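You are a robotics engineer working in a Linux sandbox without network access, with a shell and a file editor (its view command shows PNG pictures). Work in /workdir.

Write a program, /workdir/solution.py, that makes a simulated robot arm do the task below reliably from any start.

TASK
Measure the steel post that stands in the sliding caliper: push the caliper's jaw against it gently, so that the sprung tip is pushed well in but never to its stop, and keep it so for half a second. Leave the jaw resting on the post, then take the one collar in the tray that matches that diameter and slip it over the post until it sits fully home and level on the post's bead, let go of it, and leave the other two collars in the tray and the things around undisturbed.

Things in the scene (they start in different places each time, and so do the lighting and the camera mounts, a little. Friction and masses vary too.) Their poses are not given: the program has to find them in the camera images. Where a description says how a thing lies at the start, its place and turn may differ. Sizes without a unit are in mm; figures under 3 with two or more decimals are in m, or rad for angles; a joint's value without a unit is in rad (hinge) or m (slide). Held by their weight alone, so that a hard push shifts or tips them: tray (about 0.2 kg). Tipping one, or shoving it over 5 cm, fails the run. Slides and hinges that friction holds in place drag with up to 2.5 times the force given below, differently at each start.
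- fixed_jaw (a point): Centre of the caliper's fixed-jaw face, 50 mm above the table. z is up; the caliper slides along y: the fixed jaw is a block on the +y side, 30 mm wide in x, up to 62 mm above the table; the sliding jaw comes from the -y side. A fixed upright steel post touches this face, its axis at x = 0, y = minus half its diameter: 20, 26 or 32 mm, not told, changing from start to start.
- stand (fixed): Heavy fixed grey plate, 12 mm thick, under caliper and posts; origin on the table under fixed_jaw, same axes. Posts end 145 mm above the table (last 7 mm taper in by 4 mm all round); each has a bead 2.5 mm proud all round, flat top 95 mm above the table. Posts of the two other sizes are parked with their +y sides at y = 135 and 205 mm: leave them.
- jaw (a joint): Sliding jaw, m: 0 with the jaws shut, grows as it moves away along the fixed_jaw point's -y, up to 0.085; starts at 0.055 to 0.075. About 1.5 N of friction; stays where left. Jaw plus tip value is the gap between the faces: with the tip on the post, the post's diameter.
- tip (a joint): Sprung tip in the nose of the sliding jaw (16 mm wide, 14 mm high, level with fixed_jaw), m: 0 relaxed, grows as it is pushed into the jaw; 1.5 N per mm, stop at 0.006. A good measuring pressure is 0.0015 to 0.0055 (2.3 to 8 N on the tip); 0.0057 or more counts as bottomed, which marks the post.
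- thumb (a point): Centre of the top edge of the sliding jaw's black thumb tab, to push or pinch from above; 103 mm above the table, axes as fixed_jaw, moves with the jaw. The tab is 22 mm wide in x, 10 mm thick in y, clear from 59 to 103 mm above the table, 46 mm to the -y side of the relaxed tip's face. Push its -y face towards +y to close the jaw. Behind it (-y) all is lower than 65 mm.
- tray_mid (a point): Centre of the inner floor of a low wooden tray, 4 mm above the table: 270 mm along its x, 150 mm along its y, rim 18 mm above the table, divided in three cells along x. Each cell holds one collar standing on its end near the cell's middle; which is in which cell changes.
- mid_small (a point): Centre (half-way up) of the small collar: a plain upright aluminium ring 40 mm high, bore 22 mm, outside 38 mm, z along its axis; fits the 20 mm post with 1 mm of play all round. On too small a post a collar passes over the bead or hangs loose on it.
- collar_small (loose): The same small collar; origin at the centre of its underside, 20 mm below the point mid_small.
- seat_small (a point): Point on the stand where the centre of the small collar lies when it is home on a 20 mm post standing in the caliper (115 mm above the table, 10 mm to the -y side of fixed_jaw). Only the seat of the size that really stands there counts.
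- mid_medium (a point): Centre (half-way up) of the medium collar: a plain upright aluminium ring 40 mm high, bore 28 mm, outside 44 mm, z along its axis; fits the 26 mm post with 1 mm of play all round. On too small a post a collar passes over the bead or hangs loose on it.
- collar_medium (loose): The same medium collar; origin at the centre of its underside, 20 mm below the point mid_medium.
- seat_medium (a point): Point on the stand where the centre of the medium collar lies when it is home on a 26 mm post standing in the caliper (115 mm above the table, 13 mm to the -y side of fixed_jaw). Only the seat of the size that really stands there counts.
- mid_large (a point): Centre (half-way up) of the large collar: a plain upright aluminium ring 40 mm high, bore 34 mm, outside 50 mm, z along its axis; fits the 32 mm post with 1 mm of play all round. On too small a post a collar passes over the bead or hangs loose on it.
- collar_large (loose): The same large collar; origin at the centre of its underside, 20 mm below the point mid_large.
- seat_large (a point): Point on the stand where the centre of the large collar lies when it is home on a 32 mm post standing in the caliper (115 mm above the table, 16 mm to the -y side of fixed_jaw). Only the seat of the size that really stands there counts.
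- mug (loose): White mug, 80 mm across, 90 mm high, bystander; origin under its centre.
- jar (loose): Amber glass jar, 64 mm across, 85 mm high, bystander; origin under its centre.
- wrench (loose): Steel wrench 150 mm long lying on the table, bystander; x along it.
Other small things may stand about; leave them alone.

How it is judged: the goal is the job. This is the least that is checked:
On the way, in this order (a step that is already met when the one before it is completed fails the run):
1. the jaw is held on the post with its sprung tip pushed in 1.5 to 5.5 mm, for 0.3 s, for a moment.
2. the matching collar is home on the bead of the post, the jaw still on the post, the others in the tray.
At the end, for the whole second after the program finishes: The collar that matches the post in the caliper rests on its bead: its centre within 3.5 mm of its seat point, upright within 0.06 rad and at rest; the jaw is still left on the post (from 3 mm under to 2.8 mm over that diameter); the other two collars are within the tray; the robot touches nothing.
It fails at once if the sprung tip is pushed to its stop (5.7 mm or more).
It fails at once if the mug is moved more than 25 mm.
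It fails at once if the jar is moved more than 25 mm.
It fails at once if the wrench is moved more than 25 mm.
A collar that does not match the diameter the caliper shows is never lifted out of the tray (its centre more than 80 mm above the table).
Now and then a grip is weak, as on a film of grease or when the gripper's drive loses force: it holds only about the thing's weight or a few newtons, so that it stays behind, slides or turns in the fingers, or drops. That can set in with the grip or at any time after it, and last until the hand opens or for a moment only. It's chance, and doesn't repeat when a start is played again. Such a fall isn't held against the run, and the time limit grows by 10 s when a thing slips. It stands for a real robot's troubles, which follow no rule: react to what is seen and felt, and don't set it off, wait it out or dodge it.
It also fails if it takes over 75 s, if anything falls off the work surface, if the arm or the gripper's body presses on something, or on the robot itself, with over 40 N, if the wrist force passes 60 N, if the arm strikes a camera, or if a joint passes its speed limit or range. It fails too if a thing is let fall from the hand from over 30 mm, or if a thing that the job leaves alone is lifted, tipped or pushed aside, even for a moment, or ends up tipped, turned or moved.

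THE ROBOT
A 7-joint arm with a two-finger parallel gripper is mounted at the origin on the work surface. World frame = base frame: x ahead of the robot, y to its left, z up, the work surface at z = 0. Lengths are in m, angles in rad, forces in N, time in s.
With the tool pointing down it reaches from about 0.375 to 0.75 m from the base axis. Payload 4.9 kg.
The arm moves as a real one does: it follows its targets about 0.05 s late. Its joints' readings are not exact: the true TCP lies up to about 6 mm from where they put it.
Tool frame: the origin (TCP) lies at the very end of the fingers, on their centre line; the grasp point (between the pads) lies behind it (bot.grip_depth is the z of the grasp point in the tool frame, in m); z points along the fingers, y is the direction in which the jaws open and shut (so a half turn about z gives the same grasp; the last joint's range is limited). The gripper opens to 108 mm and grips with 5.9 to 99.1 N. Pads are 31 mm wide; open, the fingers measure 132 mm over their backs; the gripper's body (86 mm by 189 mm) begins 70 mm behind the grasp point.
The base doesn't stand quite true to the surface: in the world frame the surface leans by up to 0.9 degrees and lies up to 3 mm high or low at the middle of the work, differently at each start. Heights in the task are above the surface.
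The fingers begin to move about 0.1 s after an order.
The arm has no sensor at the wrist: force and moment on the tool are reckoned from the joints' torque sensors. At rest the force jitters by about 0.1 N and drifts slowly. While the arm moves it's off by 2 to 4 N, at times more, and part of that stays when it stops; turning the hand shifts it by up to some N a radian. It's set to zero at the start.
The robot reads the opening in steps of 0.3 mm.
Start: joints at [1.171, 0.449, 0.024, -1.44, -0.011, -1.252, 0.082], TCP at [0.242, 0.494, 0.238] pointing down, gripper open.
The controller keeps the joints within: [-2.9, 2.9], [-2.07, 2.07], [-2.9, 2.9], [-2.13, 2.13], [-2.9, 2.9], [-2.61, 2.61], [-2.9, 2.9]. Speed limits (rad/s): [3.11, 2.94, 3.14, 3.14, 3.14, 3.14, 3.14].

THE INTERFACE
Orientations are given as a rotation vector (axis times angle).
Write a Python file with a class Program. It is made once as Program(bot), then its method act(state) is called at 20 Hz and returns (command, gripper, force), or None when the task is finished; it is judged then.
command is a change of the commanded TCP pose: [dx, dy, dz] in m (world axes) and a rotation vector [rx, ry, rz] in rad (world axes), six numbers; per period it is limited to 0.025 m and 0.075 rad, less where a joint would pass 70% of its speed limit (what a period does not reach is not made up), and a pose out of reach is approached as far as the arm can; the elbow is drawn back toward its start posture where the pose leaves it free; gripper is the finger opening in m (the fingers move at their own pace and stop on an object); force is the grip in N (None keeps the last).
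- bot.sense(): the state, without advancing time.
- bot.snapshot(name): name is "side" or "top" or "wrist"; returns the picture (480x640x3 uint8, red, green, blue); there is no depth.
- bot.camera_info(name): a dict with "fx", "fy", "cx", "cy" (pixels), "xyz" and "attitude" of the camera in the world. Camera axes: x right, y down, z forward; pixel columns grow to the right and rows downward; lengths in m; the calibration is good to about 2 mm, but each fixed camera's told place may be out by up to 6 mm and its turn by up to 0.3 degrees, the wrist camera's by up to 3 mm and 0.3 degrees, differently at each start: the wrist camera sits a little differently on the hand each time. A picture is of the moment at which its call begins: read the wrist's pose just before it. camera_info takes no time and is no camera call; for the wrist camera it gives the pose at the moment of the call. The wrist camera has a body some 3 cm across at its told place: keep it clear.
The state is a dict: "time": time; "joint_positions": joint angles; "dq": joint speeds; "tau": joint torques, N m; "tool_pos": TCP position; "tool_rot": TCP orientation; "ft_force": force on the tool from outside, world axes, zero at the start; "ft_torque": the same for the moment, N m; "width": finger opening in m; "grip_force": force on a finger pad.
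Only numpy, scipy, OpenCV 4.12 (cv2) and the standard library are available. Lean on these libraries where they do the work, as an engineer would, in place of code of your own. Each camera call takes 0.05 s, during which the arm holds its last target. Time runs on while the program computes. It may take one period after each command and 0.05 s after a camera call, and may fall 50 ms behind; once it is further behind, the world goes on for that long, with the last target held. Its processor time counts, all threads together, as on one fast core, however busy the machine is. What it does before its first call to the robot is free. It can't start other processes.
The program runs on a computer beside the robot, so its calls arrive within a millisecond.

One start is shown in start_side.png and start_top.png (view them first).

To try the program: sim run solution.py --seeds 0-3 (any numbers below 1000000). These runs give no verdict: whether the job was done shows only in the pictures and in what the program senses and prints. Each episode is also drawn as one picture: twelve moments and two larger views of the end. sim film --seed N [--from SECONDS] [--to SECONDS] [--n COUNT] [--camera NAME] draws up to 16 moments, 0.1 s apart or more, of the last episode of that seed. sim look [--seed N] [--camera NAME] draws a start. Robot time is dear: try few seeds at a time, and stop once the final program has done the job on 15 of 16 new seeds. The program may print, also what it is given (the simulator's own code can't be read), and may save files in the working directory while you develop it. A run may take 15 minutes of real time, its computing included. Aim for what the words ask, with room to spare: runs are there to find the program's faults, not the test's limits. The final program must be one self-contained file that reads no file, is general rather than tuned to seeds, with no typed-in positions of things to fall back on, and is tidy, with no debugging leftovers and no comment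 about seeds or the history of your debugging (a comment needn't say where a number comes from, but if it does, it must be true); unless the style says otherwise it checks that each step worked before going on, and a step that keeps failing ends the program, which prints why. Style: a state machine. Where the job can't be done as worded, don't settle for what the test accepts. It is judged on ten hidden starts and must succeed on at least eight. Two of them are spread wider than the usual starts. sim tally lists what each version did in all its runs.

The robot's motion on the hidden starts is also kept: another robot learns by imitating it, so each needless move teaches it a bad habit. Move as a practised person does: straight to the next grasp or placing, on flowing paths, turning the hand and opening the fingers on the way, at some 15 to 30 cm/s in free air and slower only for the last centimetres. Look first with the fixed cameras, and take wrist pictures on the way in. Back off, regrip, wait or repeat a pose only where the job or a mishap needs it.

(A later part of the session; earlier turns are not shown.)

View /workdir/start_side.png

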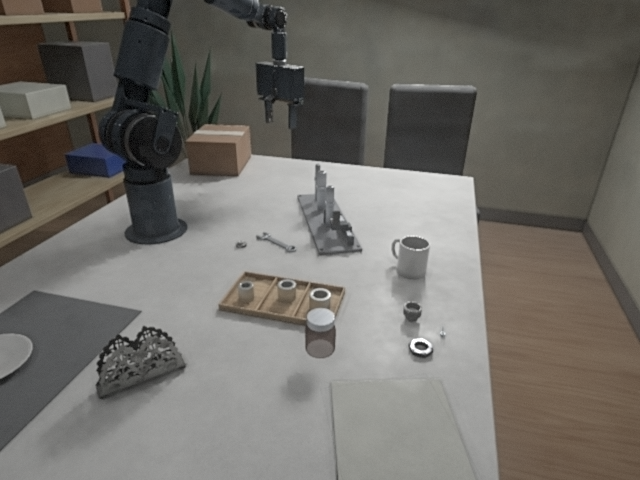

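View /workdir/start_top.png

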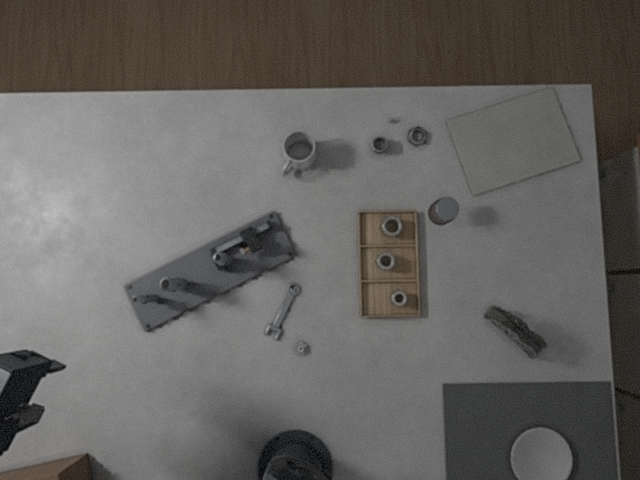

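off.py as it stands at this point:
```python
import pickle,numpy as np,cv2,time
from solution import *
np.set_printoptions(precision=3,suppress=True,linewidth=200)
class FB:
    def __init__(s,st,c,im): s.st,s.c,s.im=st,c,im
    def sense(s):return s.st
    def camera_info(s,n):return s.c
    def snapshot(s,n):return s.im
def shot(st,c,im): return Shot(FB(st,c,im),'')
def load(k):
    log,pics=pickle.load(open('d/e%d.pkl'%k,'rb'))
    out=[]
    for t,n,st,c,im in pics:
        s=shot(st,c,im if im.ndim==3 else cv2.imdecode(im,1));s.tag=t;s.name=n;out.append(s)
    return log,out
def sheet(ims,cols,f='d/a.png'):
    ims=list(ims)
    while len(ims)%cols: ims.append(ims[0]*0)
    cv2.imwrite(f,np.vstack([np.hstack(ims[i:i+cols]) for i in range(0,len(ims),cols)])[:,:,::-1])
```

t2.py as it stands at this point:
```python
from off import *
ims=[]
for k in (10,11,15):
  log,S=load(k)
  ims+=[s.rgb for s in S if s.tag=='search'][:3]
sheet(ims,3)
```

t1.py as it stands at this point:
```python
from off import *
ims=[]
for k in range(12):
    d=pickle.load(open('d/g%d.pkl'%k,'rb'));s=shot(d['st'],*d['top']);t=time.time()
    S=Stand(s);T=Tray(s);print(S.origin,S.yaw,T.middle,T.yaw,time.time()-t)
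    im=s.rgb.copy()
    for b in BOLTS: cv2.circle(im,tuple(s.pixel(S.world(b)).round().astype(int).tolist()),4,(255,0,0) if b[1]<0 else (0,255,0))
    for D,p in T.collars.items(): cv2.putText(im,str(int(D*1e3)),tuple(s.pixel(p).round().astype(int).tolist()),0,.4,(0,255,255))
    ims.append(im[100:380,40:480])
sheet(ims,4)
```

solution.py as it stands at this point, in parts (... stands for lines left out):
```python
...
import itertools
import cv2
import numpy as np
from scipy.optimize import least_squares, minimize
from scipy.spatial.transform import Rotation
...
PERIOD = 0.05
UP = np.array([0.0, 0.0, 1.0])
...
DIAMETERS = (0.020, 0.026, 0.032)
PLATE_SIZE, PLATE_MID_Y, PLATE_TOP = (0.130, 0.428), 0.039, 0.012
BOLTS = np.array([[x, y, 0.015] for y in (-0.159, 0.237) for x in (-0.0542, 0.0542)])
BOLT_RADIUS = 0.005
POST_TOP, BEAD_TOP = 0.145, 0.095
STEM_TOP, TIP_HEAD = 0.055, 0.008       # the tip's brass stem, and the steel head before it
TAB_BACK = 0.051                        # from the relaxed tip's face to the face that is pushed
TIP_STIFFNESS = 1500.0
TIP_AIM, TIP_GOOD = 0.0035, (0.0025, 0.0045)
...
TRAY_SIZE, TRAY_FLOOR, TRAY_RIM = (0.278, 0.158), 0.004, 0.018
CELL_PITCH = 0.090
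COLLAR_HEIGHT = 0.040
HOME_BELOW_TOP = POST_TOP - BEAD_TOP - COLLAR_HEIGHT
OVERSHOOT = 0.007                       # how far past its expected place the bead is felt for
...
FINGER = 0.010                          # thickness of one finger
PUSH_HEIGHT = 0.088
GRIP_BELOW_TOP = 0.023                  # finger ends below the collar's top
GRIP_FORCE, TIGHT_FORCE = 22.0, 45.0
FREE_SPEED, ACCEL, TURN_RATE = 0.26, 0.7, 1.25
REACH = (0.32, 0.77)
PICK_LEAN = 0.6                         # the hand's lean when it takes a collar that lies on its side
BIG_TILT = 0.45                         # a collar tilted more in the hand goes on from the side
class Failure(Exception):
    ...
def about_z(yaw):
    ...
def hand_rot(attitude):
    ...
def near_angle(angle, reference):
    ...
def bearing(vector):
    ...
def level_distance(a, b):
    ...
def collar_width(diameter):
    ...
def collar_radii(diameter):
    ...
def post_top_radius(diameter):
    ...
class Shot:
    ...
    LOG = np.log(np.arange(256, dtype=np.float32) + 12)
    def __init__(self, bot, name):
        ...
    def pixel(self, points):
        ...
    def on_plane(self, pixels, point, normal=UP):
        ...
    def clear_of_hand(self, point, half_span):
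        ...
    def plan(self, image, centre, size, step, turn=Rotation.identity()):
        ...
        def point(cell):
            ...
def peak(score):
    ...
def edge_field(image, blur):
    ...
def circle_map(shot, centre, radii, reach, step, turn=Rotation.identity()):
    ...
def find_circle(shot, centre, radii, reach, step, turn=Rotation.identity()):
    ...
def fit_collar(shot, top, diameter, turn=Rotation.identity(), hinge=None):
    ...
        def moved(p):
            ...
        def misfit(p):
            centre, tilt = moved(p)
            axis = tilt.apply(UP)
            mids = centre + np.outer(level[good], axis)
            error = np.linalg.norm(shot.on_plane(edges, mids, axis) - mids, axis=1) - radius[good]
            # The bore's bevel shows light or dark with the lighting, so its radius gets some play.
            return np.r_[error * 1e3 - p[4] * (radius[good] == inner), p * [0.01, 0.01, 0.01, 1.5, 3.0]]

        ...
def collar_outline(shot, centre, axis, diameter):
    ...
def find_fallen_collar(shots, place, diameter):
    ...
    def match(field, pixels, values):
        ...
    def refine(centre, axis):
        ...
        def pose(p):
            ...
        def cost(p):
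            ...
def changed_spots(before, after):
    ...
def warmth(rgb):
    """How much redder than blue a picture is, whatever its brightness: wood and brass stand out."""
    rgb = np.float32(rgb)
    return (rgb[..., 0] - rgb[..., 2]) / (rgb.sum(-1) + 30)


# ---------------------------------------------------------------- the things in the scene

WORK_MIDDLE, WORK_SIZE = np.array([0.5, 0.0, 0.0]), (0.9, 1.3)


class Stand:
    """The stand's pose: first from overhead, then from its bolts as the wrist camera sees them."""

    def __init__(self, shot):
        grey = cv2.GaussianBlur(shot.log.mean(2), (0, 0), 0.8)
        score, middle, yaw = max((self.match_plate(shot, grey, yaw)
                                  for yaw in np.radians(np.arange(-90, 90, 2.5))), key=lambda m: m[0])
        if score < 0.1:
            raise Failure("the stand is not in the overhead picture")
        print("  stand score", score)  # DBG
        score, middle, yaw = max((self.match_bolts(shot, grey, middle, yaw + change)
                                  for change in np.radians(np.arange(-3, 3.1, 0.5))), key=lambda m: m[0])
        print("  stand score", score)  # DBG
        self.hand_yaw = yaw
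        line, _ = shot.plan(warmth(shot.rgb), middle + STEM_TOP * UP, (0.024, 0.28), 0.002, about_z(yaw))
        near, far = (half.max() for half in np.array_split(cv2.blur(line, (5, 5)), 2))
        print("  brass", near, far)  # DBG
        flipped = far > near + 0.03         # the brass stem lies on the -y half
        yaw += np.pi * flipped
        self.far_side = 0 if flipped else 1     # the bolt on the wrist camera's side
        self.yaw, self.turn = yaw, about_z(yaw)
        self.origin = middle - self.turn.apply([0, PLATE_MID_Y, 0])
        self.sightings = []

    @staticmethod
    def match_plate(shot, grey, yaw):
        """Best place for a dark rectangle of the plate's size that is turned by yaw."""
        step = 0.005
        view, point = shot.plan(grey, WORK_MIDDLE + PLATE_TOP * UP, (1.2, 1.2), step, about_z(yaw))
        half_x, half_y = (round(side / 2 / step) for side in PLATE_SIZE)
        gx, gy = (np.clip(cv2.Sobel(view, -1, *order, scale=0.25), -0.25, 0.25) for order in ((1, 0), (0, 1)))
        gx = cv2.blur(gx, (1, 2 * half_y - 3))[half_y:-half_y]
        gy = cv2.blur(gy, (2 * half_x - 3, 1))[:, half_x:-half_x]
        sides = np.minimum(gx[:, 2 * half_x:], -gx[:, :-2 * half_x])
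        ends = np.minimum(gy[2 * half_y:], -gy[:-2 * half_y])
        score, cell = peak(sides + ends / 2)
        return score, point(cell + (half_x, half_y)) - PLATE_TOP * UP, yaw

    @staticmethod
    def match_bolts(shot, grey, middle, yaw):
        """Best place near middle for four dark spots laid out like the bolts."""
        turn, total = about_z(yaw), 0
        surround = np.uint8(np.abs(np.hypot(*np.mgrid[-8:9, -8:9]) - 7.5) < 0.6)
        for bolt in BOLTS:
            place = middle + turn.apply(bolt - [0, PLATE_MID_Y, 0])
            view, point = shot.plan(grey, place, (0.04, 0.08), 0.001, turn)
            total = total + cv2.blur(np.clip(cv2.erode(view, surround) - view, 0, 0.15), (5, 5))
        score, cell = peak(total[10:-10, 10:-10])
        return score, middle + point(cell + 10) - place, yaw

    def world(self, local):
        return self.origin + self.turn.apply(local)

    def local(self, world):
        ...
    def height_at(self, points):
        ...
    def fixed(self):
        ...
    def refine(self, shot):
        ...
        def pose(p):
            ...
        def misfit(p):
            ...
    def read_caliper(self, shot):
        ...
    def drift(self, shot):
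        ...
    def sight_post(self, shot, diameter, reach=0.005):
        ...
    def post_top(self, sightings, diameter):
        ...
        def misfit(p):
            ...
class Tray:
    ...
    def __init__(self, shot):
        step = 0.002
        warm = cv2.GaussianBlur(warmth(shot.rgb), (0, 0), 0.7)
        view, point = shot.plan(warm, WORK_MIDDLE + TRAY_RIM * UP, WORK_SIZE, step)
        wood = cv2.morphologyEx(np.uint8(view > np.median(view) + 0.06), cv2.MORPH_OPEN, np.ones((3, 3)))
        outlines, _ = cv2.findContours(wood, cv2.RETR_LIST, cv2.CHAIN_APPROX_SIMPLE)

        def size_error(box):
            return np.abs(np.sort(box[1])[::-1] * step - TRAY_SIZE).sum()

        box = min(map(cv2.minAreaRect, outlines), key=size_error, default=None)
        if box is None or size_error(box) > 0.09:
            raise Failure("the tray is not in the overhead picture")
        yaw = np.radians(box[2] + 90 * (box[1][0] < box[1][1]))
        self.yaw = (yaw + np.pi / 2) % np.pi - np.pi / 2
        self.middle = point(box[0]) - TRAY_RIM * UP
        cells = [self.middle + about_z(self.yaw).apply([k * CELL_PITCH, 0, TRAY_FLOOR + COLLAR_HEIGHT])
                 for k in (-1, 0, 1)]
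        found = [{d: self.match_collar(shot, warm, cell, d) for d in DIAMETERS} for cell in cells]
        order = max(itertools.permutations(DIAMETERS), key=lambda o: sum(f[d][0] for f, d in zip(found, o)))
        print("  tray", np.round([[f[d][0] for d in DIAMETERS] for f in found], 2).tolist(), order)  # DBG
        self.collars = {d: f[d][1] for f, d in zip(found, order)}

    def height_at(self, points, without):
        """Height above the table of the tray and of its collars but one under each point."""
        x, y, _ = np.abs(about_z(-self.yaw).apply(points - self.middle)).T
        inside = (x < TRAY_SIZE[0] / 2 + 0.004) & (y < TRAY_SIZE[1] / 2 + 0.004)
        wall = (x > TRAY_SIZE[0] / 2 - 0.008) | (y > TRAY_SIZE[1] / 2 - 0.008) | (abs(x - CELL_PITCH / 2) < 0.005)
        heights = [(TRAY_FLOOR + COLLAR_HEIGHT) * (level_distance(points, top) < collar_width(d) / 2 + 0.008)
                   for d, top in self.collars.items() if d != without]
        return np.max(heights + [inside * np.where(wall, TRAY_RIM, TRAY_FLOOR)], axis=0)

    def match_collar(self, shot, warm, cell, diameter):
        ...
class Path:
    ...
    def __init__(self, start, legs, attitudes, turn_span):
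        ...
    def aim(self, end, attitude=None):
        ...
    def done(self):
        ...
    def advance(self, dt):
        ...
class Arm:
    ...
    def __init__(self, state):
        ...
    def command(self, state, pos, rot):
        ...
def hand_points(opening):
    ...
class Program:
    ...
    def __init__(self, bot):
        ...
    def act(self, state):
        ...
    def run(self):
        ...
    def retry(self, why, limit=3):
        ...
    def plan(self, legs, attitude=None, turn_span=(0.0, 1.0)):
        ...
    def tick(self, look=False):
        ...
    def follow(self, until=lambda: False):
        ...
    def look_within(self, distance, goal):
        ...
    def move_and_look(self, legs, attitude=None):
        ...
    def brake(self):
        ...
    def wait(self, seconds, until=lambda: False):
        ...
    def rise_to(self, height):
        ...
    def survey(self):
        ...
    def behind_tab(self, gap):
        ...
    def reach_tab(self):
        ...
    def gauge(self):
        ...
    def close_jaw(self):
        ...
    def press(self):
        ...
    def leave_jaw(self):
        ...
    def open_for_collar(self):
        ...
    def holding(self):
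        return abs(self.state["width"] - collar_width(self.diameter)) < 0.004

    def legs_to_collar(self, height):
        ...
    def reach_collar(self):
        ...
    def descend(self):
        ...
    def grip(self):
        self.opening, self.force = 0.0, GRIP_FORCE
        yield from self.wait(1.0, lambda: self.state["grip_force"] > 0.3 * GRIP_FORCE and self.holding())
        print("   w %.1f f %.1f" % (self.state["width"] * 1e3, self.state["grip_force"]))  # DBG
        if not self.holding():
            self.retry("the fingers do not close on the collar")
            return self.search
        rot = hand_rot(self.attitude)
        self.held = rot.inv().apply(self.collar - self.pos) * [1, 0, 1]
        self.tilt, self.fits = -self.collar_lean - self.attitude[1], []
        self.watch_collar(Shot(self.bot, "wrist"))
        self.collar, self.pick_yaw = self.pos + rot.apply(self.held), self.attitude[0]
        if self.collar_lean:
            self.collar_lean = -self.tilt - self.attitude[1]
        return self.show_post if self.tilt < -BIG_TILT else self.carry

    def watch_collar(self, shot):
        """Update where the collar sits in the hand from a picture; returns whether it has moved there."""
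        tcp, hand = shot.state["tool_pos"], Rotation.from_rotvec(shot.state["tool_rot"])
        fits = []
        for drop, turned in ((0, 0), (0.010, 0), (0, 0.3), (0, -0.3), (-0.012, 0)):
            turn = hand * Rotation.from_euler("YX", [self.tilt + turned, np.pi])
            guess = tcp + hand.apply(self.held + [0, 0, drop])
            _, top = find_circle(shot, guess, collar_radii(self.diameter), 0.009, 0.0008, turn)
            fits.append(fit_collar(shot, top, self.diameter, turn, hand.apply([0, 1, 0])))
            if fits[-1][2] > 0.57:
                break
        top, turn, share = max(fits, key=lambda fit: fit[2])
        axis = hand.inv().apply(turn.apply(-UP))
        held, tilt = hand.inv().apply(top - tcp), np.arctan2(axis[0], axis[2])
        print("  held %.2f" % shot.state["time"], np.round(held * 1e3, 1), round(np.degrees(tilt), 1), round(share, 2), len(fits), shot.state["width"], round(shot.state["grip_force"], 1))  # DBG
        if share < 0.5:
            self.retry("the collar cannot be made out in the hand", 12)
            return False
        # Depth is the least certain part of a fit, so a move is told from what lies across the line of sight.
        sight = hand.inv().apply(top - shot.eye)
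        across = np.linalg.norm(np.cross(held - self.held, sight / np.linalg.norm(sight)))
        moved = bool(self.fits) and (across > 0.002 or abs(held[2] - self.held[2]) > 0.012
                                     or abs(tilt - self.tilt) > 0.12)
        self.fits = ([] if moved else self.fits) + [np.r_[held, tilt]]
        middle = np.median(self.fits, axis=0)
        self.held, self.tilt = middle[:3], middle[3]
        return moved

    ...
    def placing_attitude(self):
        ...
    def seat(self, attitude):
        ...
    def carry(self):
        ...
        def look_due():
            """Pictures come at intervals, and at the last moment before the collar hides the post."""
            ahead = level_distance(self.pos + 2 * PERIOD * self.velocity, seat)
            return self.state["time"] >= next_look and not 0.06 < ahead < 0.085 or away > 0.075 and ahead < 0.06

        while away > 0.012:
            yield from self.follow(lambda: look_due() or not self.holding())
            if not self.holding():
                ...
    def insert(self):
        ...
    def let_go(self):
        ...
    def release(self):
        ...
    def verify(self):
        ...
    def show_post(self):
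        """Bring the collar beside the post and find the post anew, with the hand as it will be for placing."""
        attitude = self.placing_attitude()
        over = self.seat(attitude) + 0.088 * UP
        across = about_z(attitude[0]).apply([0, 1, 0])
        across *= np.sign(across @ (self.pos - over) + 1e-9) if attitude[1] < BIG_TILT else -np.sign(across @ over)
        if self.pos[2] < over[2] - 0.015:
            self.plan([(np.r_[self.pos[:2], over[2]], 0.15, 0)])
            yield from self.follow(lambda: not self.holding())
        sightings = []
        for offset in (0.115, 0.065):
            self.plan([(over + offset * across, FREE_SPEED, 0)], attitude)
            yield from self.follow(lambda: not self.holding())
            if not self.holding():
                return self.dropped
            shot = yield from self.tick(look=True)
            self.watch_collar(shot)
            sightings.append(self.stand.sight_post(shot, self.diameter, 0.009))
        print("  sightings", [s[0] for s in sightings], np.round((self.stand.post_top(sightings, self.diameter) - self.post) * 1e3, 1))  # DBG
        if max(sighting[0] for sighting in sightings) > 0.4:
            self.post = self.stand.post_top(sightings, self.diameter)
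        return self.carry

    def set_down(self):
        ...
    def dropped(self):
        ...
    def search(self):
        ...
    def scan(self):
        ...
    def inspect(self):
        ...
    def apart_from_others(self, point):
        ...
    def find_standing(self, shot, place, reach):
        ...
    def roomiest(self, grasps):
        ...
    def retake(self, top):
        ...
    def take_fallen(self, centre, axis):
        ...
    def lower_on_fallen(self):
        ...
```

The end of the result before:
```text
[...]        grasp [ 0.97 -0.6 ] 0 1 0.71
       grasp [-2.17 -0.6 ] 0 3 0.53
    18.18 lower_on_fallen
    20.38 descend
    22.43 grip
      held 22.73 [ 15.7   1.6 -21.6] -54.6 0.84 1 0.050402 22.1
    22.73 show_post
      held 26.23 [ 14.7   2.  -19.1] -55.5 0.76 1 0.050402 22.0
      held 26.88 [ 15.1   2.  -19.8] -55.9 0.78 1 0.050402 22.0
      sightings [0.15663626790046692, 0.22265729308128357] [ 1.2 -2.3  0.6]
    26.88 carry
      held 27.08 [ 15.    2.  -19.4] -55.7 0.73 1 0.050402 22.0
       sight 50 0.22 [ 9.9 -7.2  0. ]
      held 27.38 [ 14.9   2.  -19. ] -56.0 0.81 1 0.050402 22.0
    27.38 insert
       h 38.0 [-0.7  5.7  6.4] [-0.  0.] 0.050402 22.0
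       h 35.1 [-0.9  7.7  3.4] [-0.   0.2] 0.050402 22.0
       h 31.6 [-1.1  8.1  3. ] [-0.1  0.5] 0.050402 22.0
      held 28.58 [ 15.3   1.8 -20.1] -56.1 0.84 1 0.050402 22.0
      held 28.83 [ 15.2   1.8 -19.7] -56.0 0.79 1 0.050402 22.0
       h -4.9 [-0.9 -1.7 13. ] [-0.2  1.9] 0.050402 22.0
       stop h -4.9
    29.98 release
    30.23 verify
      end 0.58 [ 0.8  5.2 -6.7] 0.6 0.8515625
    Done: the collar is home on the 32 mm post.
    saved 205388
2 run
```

```bash
cd /workdir; cat > t2.py <<'E'
from off import *
import io,contextlib
log,S=load(205388)
with contextlib.redirect_stdout(io.StringIO()): st=Stand(S[0])
for s in [s for s in S if s.tag=='reach_tab']: st.refine(s)
i=[i for i,s in enumerate(S) if s.tag=='show_post'][0]
ims=[]
for s in S[i-1:i+4]+[S[-1]]:
    im=s.rgb.copy();cv2.circle(im,tuple(s.pixel(st.world([0,-.016,.145])).astype(int).tolist()),3,(255,0,0),-1);ims.append(im)
sheet(ims,3)
E
python3 t2.py; sim film --seed 11 --from 19 --to 32 --n 12 --camera side
```

View /workdir/d/a.png

```text
picture: /workdir/pics/part_1_11.png
```

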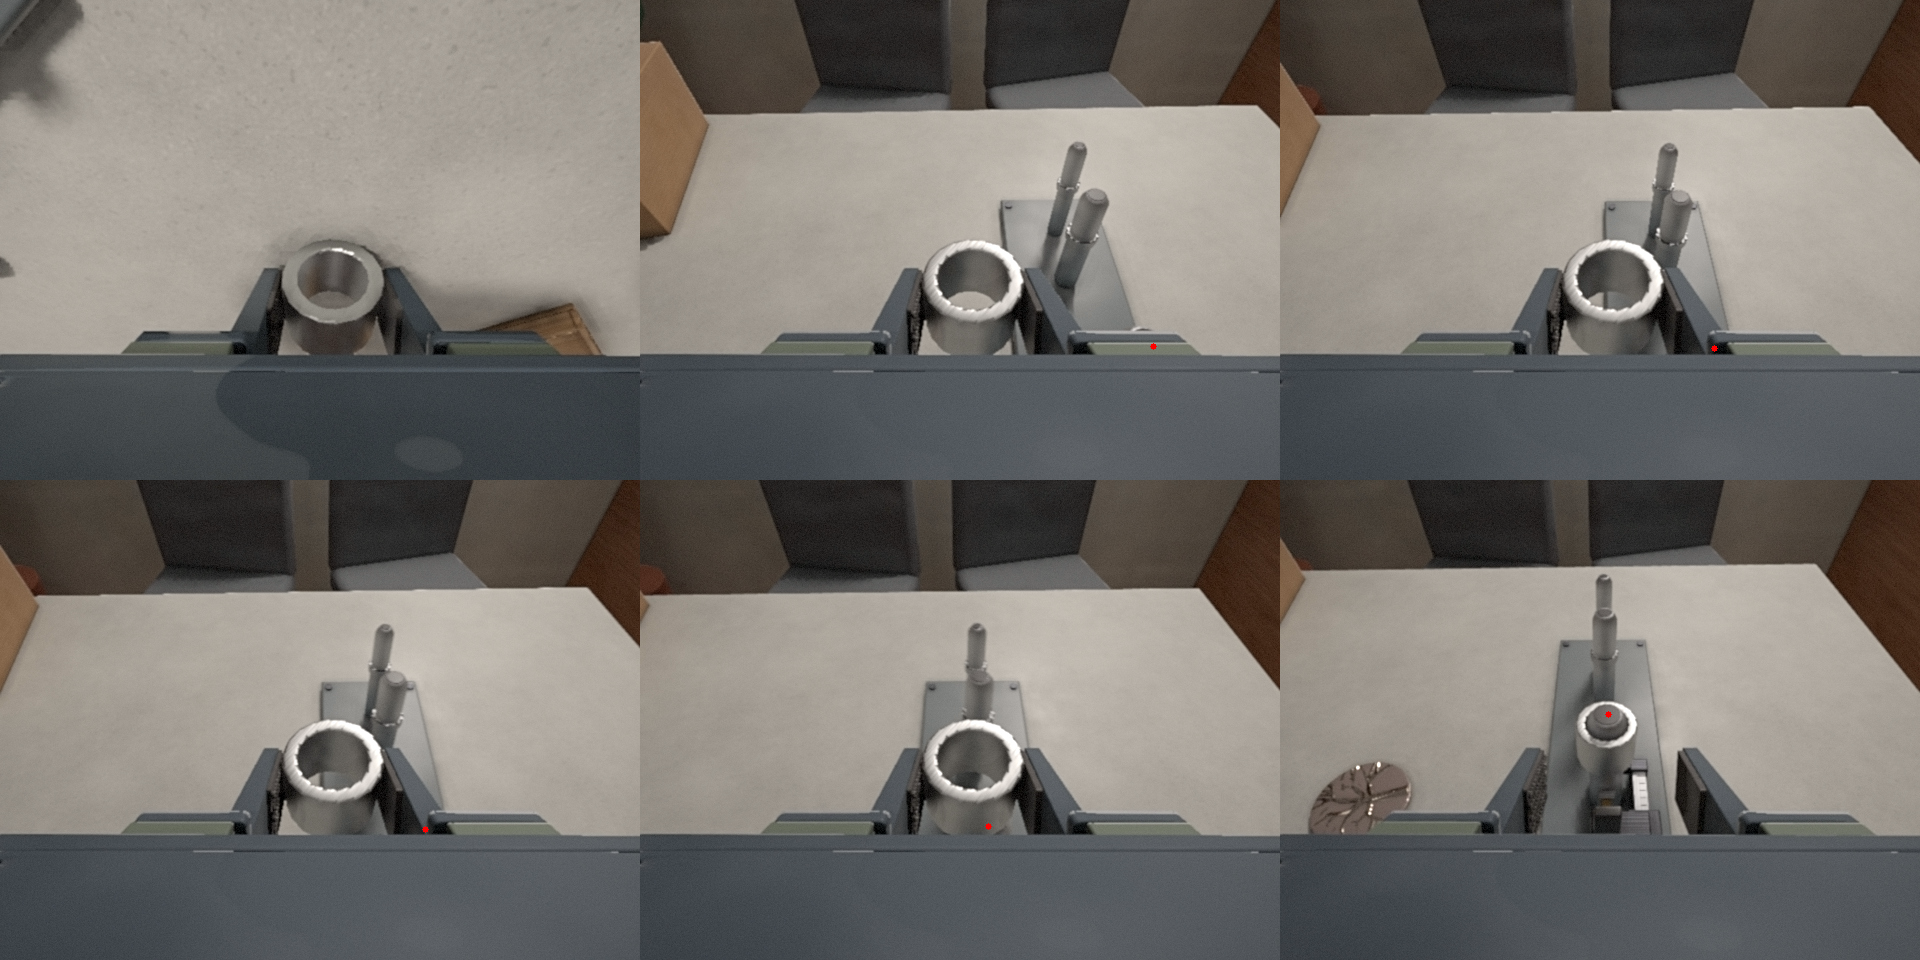

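```bash
cd /workdir; python3 - <<'E'
s=open('solution.py').read()
def rep(a,b):
    global s
    assert a in s,a
    s=s.replace(a,b)
def between(a,b,new):
    global s
    i=s.index(a);j=s.index(b,i);s=s[:i]+new+s[j:]
rep("p * [0.01, 0.01, 0.01, 1.5, 3.0]]","p * [0.01, 0.01, 0.01, 2.5, 3.0]]")
between("        across = about_z(attitude[0]).apply([0, 1, 0])","        if self.pos[2] < over[2] - 0.015:\n            self.plan([(np.r_",'''        ahead, across, _ = about_z(attitude[0]).as_matrix().T
        across = np.copysign(1, across @ (self.pos - over)) * across
        if attitude[1] > BIG_TILT:      # on the robot's side, and far enough back to see over the fingers
            across, over = -np.copysign(1, across @ over) * across, over - 0.09 * ahead
''')
rep('''            self.retry("the collar cannot be made out in the hand", 12)
''','')
rep('''        return abs(self.state["width"] - collar_width(self.diameter)) < 0.004
''','''        return -0.010 < self.state["width"] - collar_width(self.diameter) < 0.004
''')
rep('''        if not self.holding():
            self.retry("the fingers do not close''','''        if abs(self.state["width"] - collar_width(self.diameter)) > 0.0035:
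            self.retry("the fingers do not close''')
between('''        step = 0.002
        warm = cv2.GaussianBlur(warmth(shot.rgb)''',"        cells = [self.middle",'''        warm = cv2.GaussianBlur(warmth(shot.rgb), (0, 0), 0.7)
        table = np.median(shot.plan(warm, WORK_MIDDLE, WORK_SIZE, 0.01)[0])
        wood = np.clip((warm - table - 0.03) / 0.06, 0, 1)
        score, self.middle, self.yaw = max((self.match_wood(shot, wood, yaw)
                                            for yaw in np.radians(np.arange(-90, 90, 3))), key=lambda m: m[0])
        print("  tray score", score)  # DBG
        if score < 0.35:
            raise Failure("the tray is not in the overhead picture")
''')
rep('''    def height_at(self, points, without):''','''    @staticmethod
    def match_wood(shot, wood, yaw):
        """Best place for a wooden rectangle of the tray's size, turned by yaw, with no wood round it."""
        step = 0.005
        view, point = shot.plan(wood, WORK_MIDDLE + TRAY_RIM * UP, (1.1, 1.1), step, about_z(yaw))
        size = 2 * np.round(np.array(TRAY_SIZE) / step / 2).astype(int) - 1
        inner, outer = (cv2.boxFilter(view, -1, box.tolist(), normalize=False) for box in (size, size + 12))
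        score, cell = peak(inner / size.prod() - (outer - inner) / ((size + 12).prod() - size.prod()))
        return score, point(cell) - TRAY_RIM * UP, yaw

    def height_at(self, points, without):''')
open('solution.py','w').write(s)
E
mkdir -p d/t; cat > grab2.py <<'E'
import pickle,time
class Program:
    def __init__(s,bot): s.bot=bot
    def act(s,st):
        d={'st':st,'top':(s.bot.camera_info('top'),s.bot.snapshot('top'))}
        k=int(abs(d['top'][0]['xyz'][0])*1e7); pickle.dump(d,open('d/t/%d.pkl'%k,'wb')); print(k)
E
sim run grab2.py --seeds 100-135 | grep -c ran; cat > t1.py <<'E'
from off import *
import glob,io,contextlib,re
ims=[]
for f in sorted(glob.glob('d/t/*.pkl'))+['d/g%d.pkl'%k for k in range(12)]:
    d=pickle.load(open(f,'rb'));s=shot(d['st'],*d['top']);t=time.time();o=io.StringIO()
    try:
        with contextlib.redirect_stdout(o): S=Stand(s);T=Tray(s)
    except Failure as e: print(f,e,o.getvalue());ims.append(s.rgb[100:400,40:500]);continue
    L=o.getvalue().split('\n');M=np.array(eval(L[4][7:L[4].index(']]')+2]));p=sorted(sum(M[i,j] for i,j in enumerate(q)) for q in itertools.permutations(range(3)))
    print(len(ims),'plate %.2f bolts %.2f tray %.2f margin %.2f'%(float(L[0].split()[-1]),float(L[1].split()[-1]),float(L[3].split()[-1]),p[-1]-p[-2]),S.origin[:2],'%.2f'%S.yaw,T.middle[:2],'%.2f %.2fs'%(T.yaw,time.time()-t))
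    im=s.rgb.copy()
    for b in BOLTS: cv2.circle(im,tuple(s.pixel(S.world(b)).round().astype(int).tolist()),5,(255,0,0) if b[1]<0 else (0,255,0))
    for D,p in T.collars.items(): cv2.circle(im,tuple(s.pixel(p).round().astype(int).tolist()),int(collar_width(D)*205+2),(0,255,255))
    ims.append(im[100:400,40:500])
sheet([cv2.resize(i,None,fx=.72,fy=.72,interpolation=cv2.INTER_AREA) for i in ims[:36]],6)
E
python3 t1.py
```

View /workdir/d/a.png

```text
36
0 plate 0.26 bolts 0.40 tray 0.77 margin 0.33 [0.619 0.135] -0.24 [ 0.493 -0.168] -0.16 0.50s
1 plate 0.15 bolts 0.05 tray 0.73 margin 0.30 [0.653 0.044] -0.13 [ 0.515 -0.165] -0.16 0.38s
2 plate 0.29 bolts 0.36 tray 0.78 margin 0.25 [0.574 0.209] 0.07 [ 0.511 -0.171] 0.21 0.37s
3 plate 0.21 bolts 0.46 tray 0.71 margin 0.29 [0.615 0.189] 0.41 [ 0.589 -0.19 ] -0.05 0.37s
4 plate 0.23 bolts 0.28 tray 0.60 margin 0.02 [0.619 0.184] 0.07 [1.032 0.288] -1.52 0.38s
5 plate 0.20 bolts 0.19 tray 0.59 margin 0.29 [0.663 0.132] -0.72 [ 0.484 -0.213] -0.26 0.36s
6 plate 0.12 bolts 0.12 tray 0.62 margin 0.30 [0.745 0.192] -1.53 [ 0.533 -0.278] -0.16 0.35s
7 plate 0.32 bolts 0.30 tray 0.76 margin 0.28 [0.639 0.217] 0.28 [ 0.499 -0.214] -0.10 0.39s
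8 plate 0.23 bolts 0.43 tray 0.80 margin 0.32 [0.502 0.282] 0.27 [ 0.451 -0.331] -0.21 0.55s
9 plate 0.22 bolts 0.34 tray 0.68 margin 0.30 [0.62  0.277] 0.11 [ 0.459 -0.299] -0.05 0.39s
10 plate 0.20 bolts 0.21 tray 0.67 margin 0.30 [0.554 0.178] -0.51 [ 0.442 -0.341] 0.26 0.35s
11 plate 0.25 bolts 0.52 tray 0.76 margin 0.33 [0.665 0.249] -0.06 [ 0.53  -0.076] 0.26 0.39s
12 plate 0.26 bolts 0.41 tray 0.76 margin 0.34 [0.508 0.245] -0.40 [ 0.551 -0.217] -0.31 0.37s
13 plate 0.31 bolts 0.27 tray 0.79 margin 0.27 [0.46  0.263] 0.74 [ 0.508 -0.166] 0.05 0.42s
14 plate 0.15 bolts 0.11 tray 0.68 margin 0.30 [0.54  0.165] -0.18 [ 0.522 -0.102] 0.21 0.40s
15 plate 0.21 bolts 0.25 tray 0.64 margin 0.04 [0.606 0.26 ] -0.03 [1.048 0.52 ] -1.57 0.35s
16 plate 0.17 bolts 0.19 tray 0.72 margin 0.28 [0.612 0.228] -0.24 [ 0.529 -0.34 ] -0.26 0.41s
17 plate 0.25 bolts 0.40 tray 0.74 margin 0.32 [0.544 0.109] 0.25 [ 0.465 -0.29 ] 0.21 0.36s
18 plate 0.34 bolts 0.29 tray 0.68 margin 0.25 [0.449 0.079] 0.17 [ 0.501 -0.262] -0.10 0.41s
19 plate 0.15 bolts 0.02 tray 0.83 margin 0.36 [0.464 0.185] 3.06 [ 0.581 -0.109] 0.05 0.39s
20 plate 0.20 bolts 0.25 tray 0.67 margin 0.01 [0.566 0.249] -0.22 [ 1.048 -0.26 ] -1.57 0.60s
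21 plate 0.24 bolts 0.29 tray 0.74 margin 0.24 [0.668 0.275] -0.31 [ 0.503 -0.232] -0.16 0.54s
22 plate 0.30 bolts 0.42 tray 0.76 margin 0.28 [0.555 0.159] 0.17 [ 0.598 -0.224] 0.31 0.39s
23 plate 0.24 bolts 0.25 tray 0.66 margin 0.32 [0.625 0.101] -0.05 [ 0.447 -0.246] 0.05 0.44s
24 plate 0.24 bolts 0.25 tray 0.74 margin 0.28 [0.608 0.112] -0.03 [ 0.561 -0.246] 0.00 0.41s
25 plate 0.28 bolts 0.24 tray 0.73 margin 0.27 [0.613 0.152] -0.25 [ 0.519 -0.317] -0.21 0.41s
26 plate 0.27 bolts 0.51 tray 0.79 margin 0.31 [0.476 0.187] 0.23 [ 0.545 -0.31 ] -0.05 0.44s
27 plate 0.24 bolts 0.30 tray 0.79 margin 0.28 [0.499 0.25 ] 0.45 [ 0.486 -0.233] -0.21 0.59s
28 plate 0.25 bolts 0.23 tray 0.60 margin 0.01 [0.453 0.308] 0.31 [ 1.037 -0.203] 1.52 0.57s
29 plate 0.30 bolts 0.24 tray 0.74 margin 0.30 [0.605 0.18 ] -0.33 [ 0.502 -0.209] -0.26 0.69s
30 plate 0.26 bolts 0.32 tray 0.65 margin 0.03 [0.652 0.289] -0.09 [1.032 0.288] -1.52 0.70s
31 plate 0.17 bolts 0.45 tray 0.56 margin 0.22 [0.618 0.085] -0.61 [ 0.57  -0.204] 0.26 0.67s
32 plate 0.33 bolts 0.43 tray 0.77 margin 0.28 [0.566 0.194] -0.14 [ 0.6   -0.185] 0.00 0.65s
33 plate 0.28 bolts 0.34 tray 0.73 margin 0.31 [0.532 0.197] 0.01 [ 0.502 -0.155] -0.16 0.49s
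34 plate 0.19 bolts 0.25 tray 0.76 margin 0.27 [0.499 0.29 ] 0.28 [ 0.577 -0.213] 0.26 0.41s
35 plate 0.19 bolts 0.05 tray 0.81 margin 0.30 [1.038 0.198] -0.01 [ 0.572 -0.218] -0.16 0.36s
36 plate 0.18 bolts 0.24 tray 0.79 margin 0.31 [0.486 0.244] 0.00 [ 0.496 -0.175] 0.26 0.66s
37 plate 0.35 bolts 0.24 tray 0.80 margin 0.28 [0.495 0.137] 0.24 [ 0.446 -0.288] 0.00 0.40s
38 plate 0.23 bolts 0.27 tray 0.82 margin 0.29 [0.489 0.232] 0.11 [ 0.569 -0.15 ] 0.16 0.35s
39 plate 0.29 bolts 0.27 tray 0.75 margin 0.26 [0.508 0.267] -0.36 [ 0.59  -0.201] -0.16 0.40s
40 plate 0.31 bolts 0.41 tray 0.80 margin 0.34 [0.59  0.203] 0.12 [ 0.525 -0.132] 0.26 0.38s
41 plate 0.22 bolts 0.40 tray 0.78 margin 0.32 [0.508 0.194] 0.52 [ 0.552 -0.258] 0.16 0.66s
42 plate 0.27 bolts 0.30 tray 0.67 margin 0.28 [0.648 0.23 ] 0.03 [ 0.55  -0.242] -0.21 0.64s
43 plate 0.22 bolts 0.26 tray 0.80 margin 0.29 [0.587 0.283] -0.40 [ 0.484 -0.162] 0.05 0.46s
44 plate 0.30 bolts 0.40 tray 0.72 margin 0.30 [0.555 0.237] -0.16 [ 0.487 -0.177] -0.21 0.40s
45 plate 0.27 bolts 0.39 tray 0.76 margin 0.28 [0.526 0.257] 0.35 [ 0.576 -0.124] 0.16 0.38s
46 plate 0.32 bolts 0.39 tray 0.82 margin 0.29 [0.535 0.297] -0.02 [ 0.565 -0.24 ] 0.10 0.36s
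47 plate 0.23 bolts 0.21 tray 0.73 margin 0.29 [0.675 0.142] -0.29 [ 0.51  -0.147] -0.10 0.48s
```

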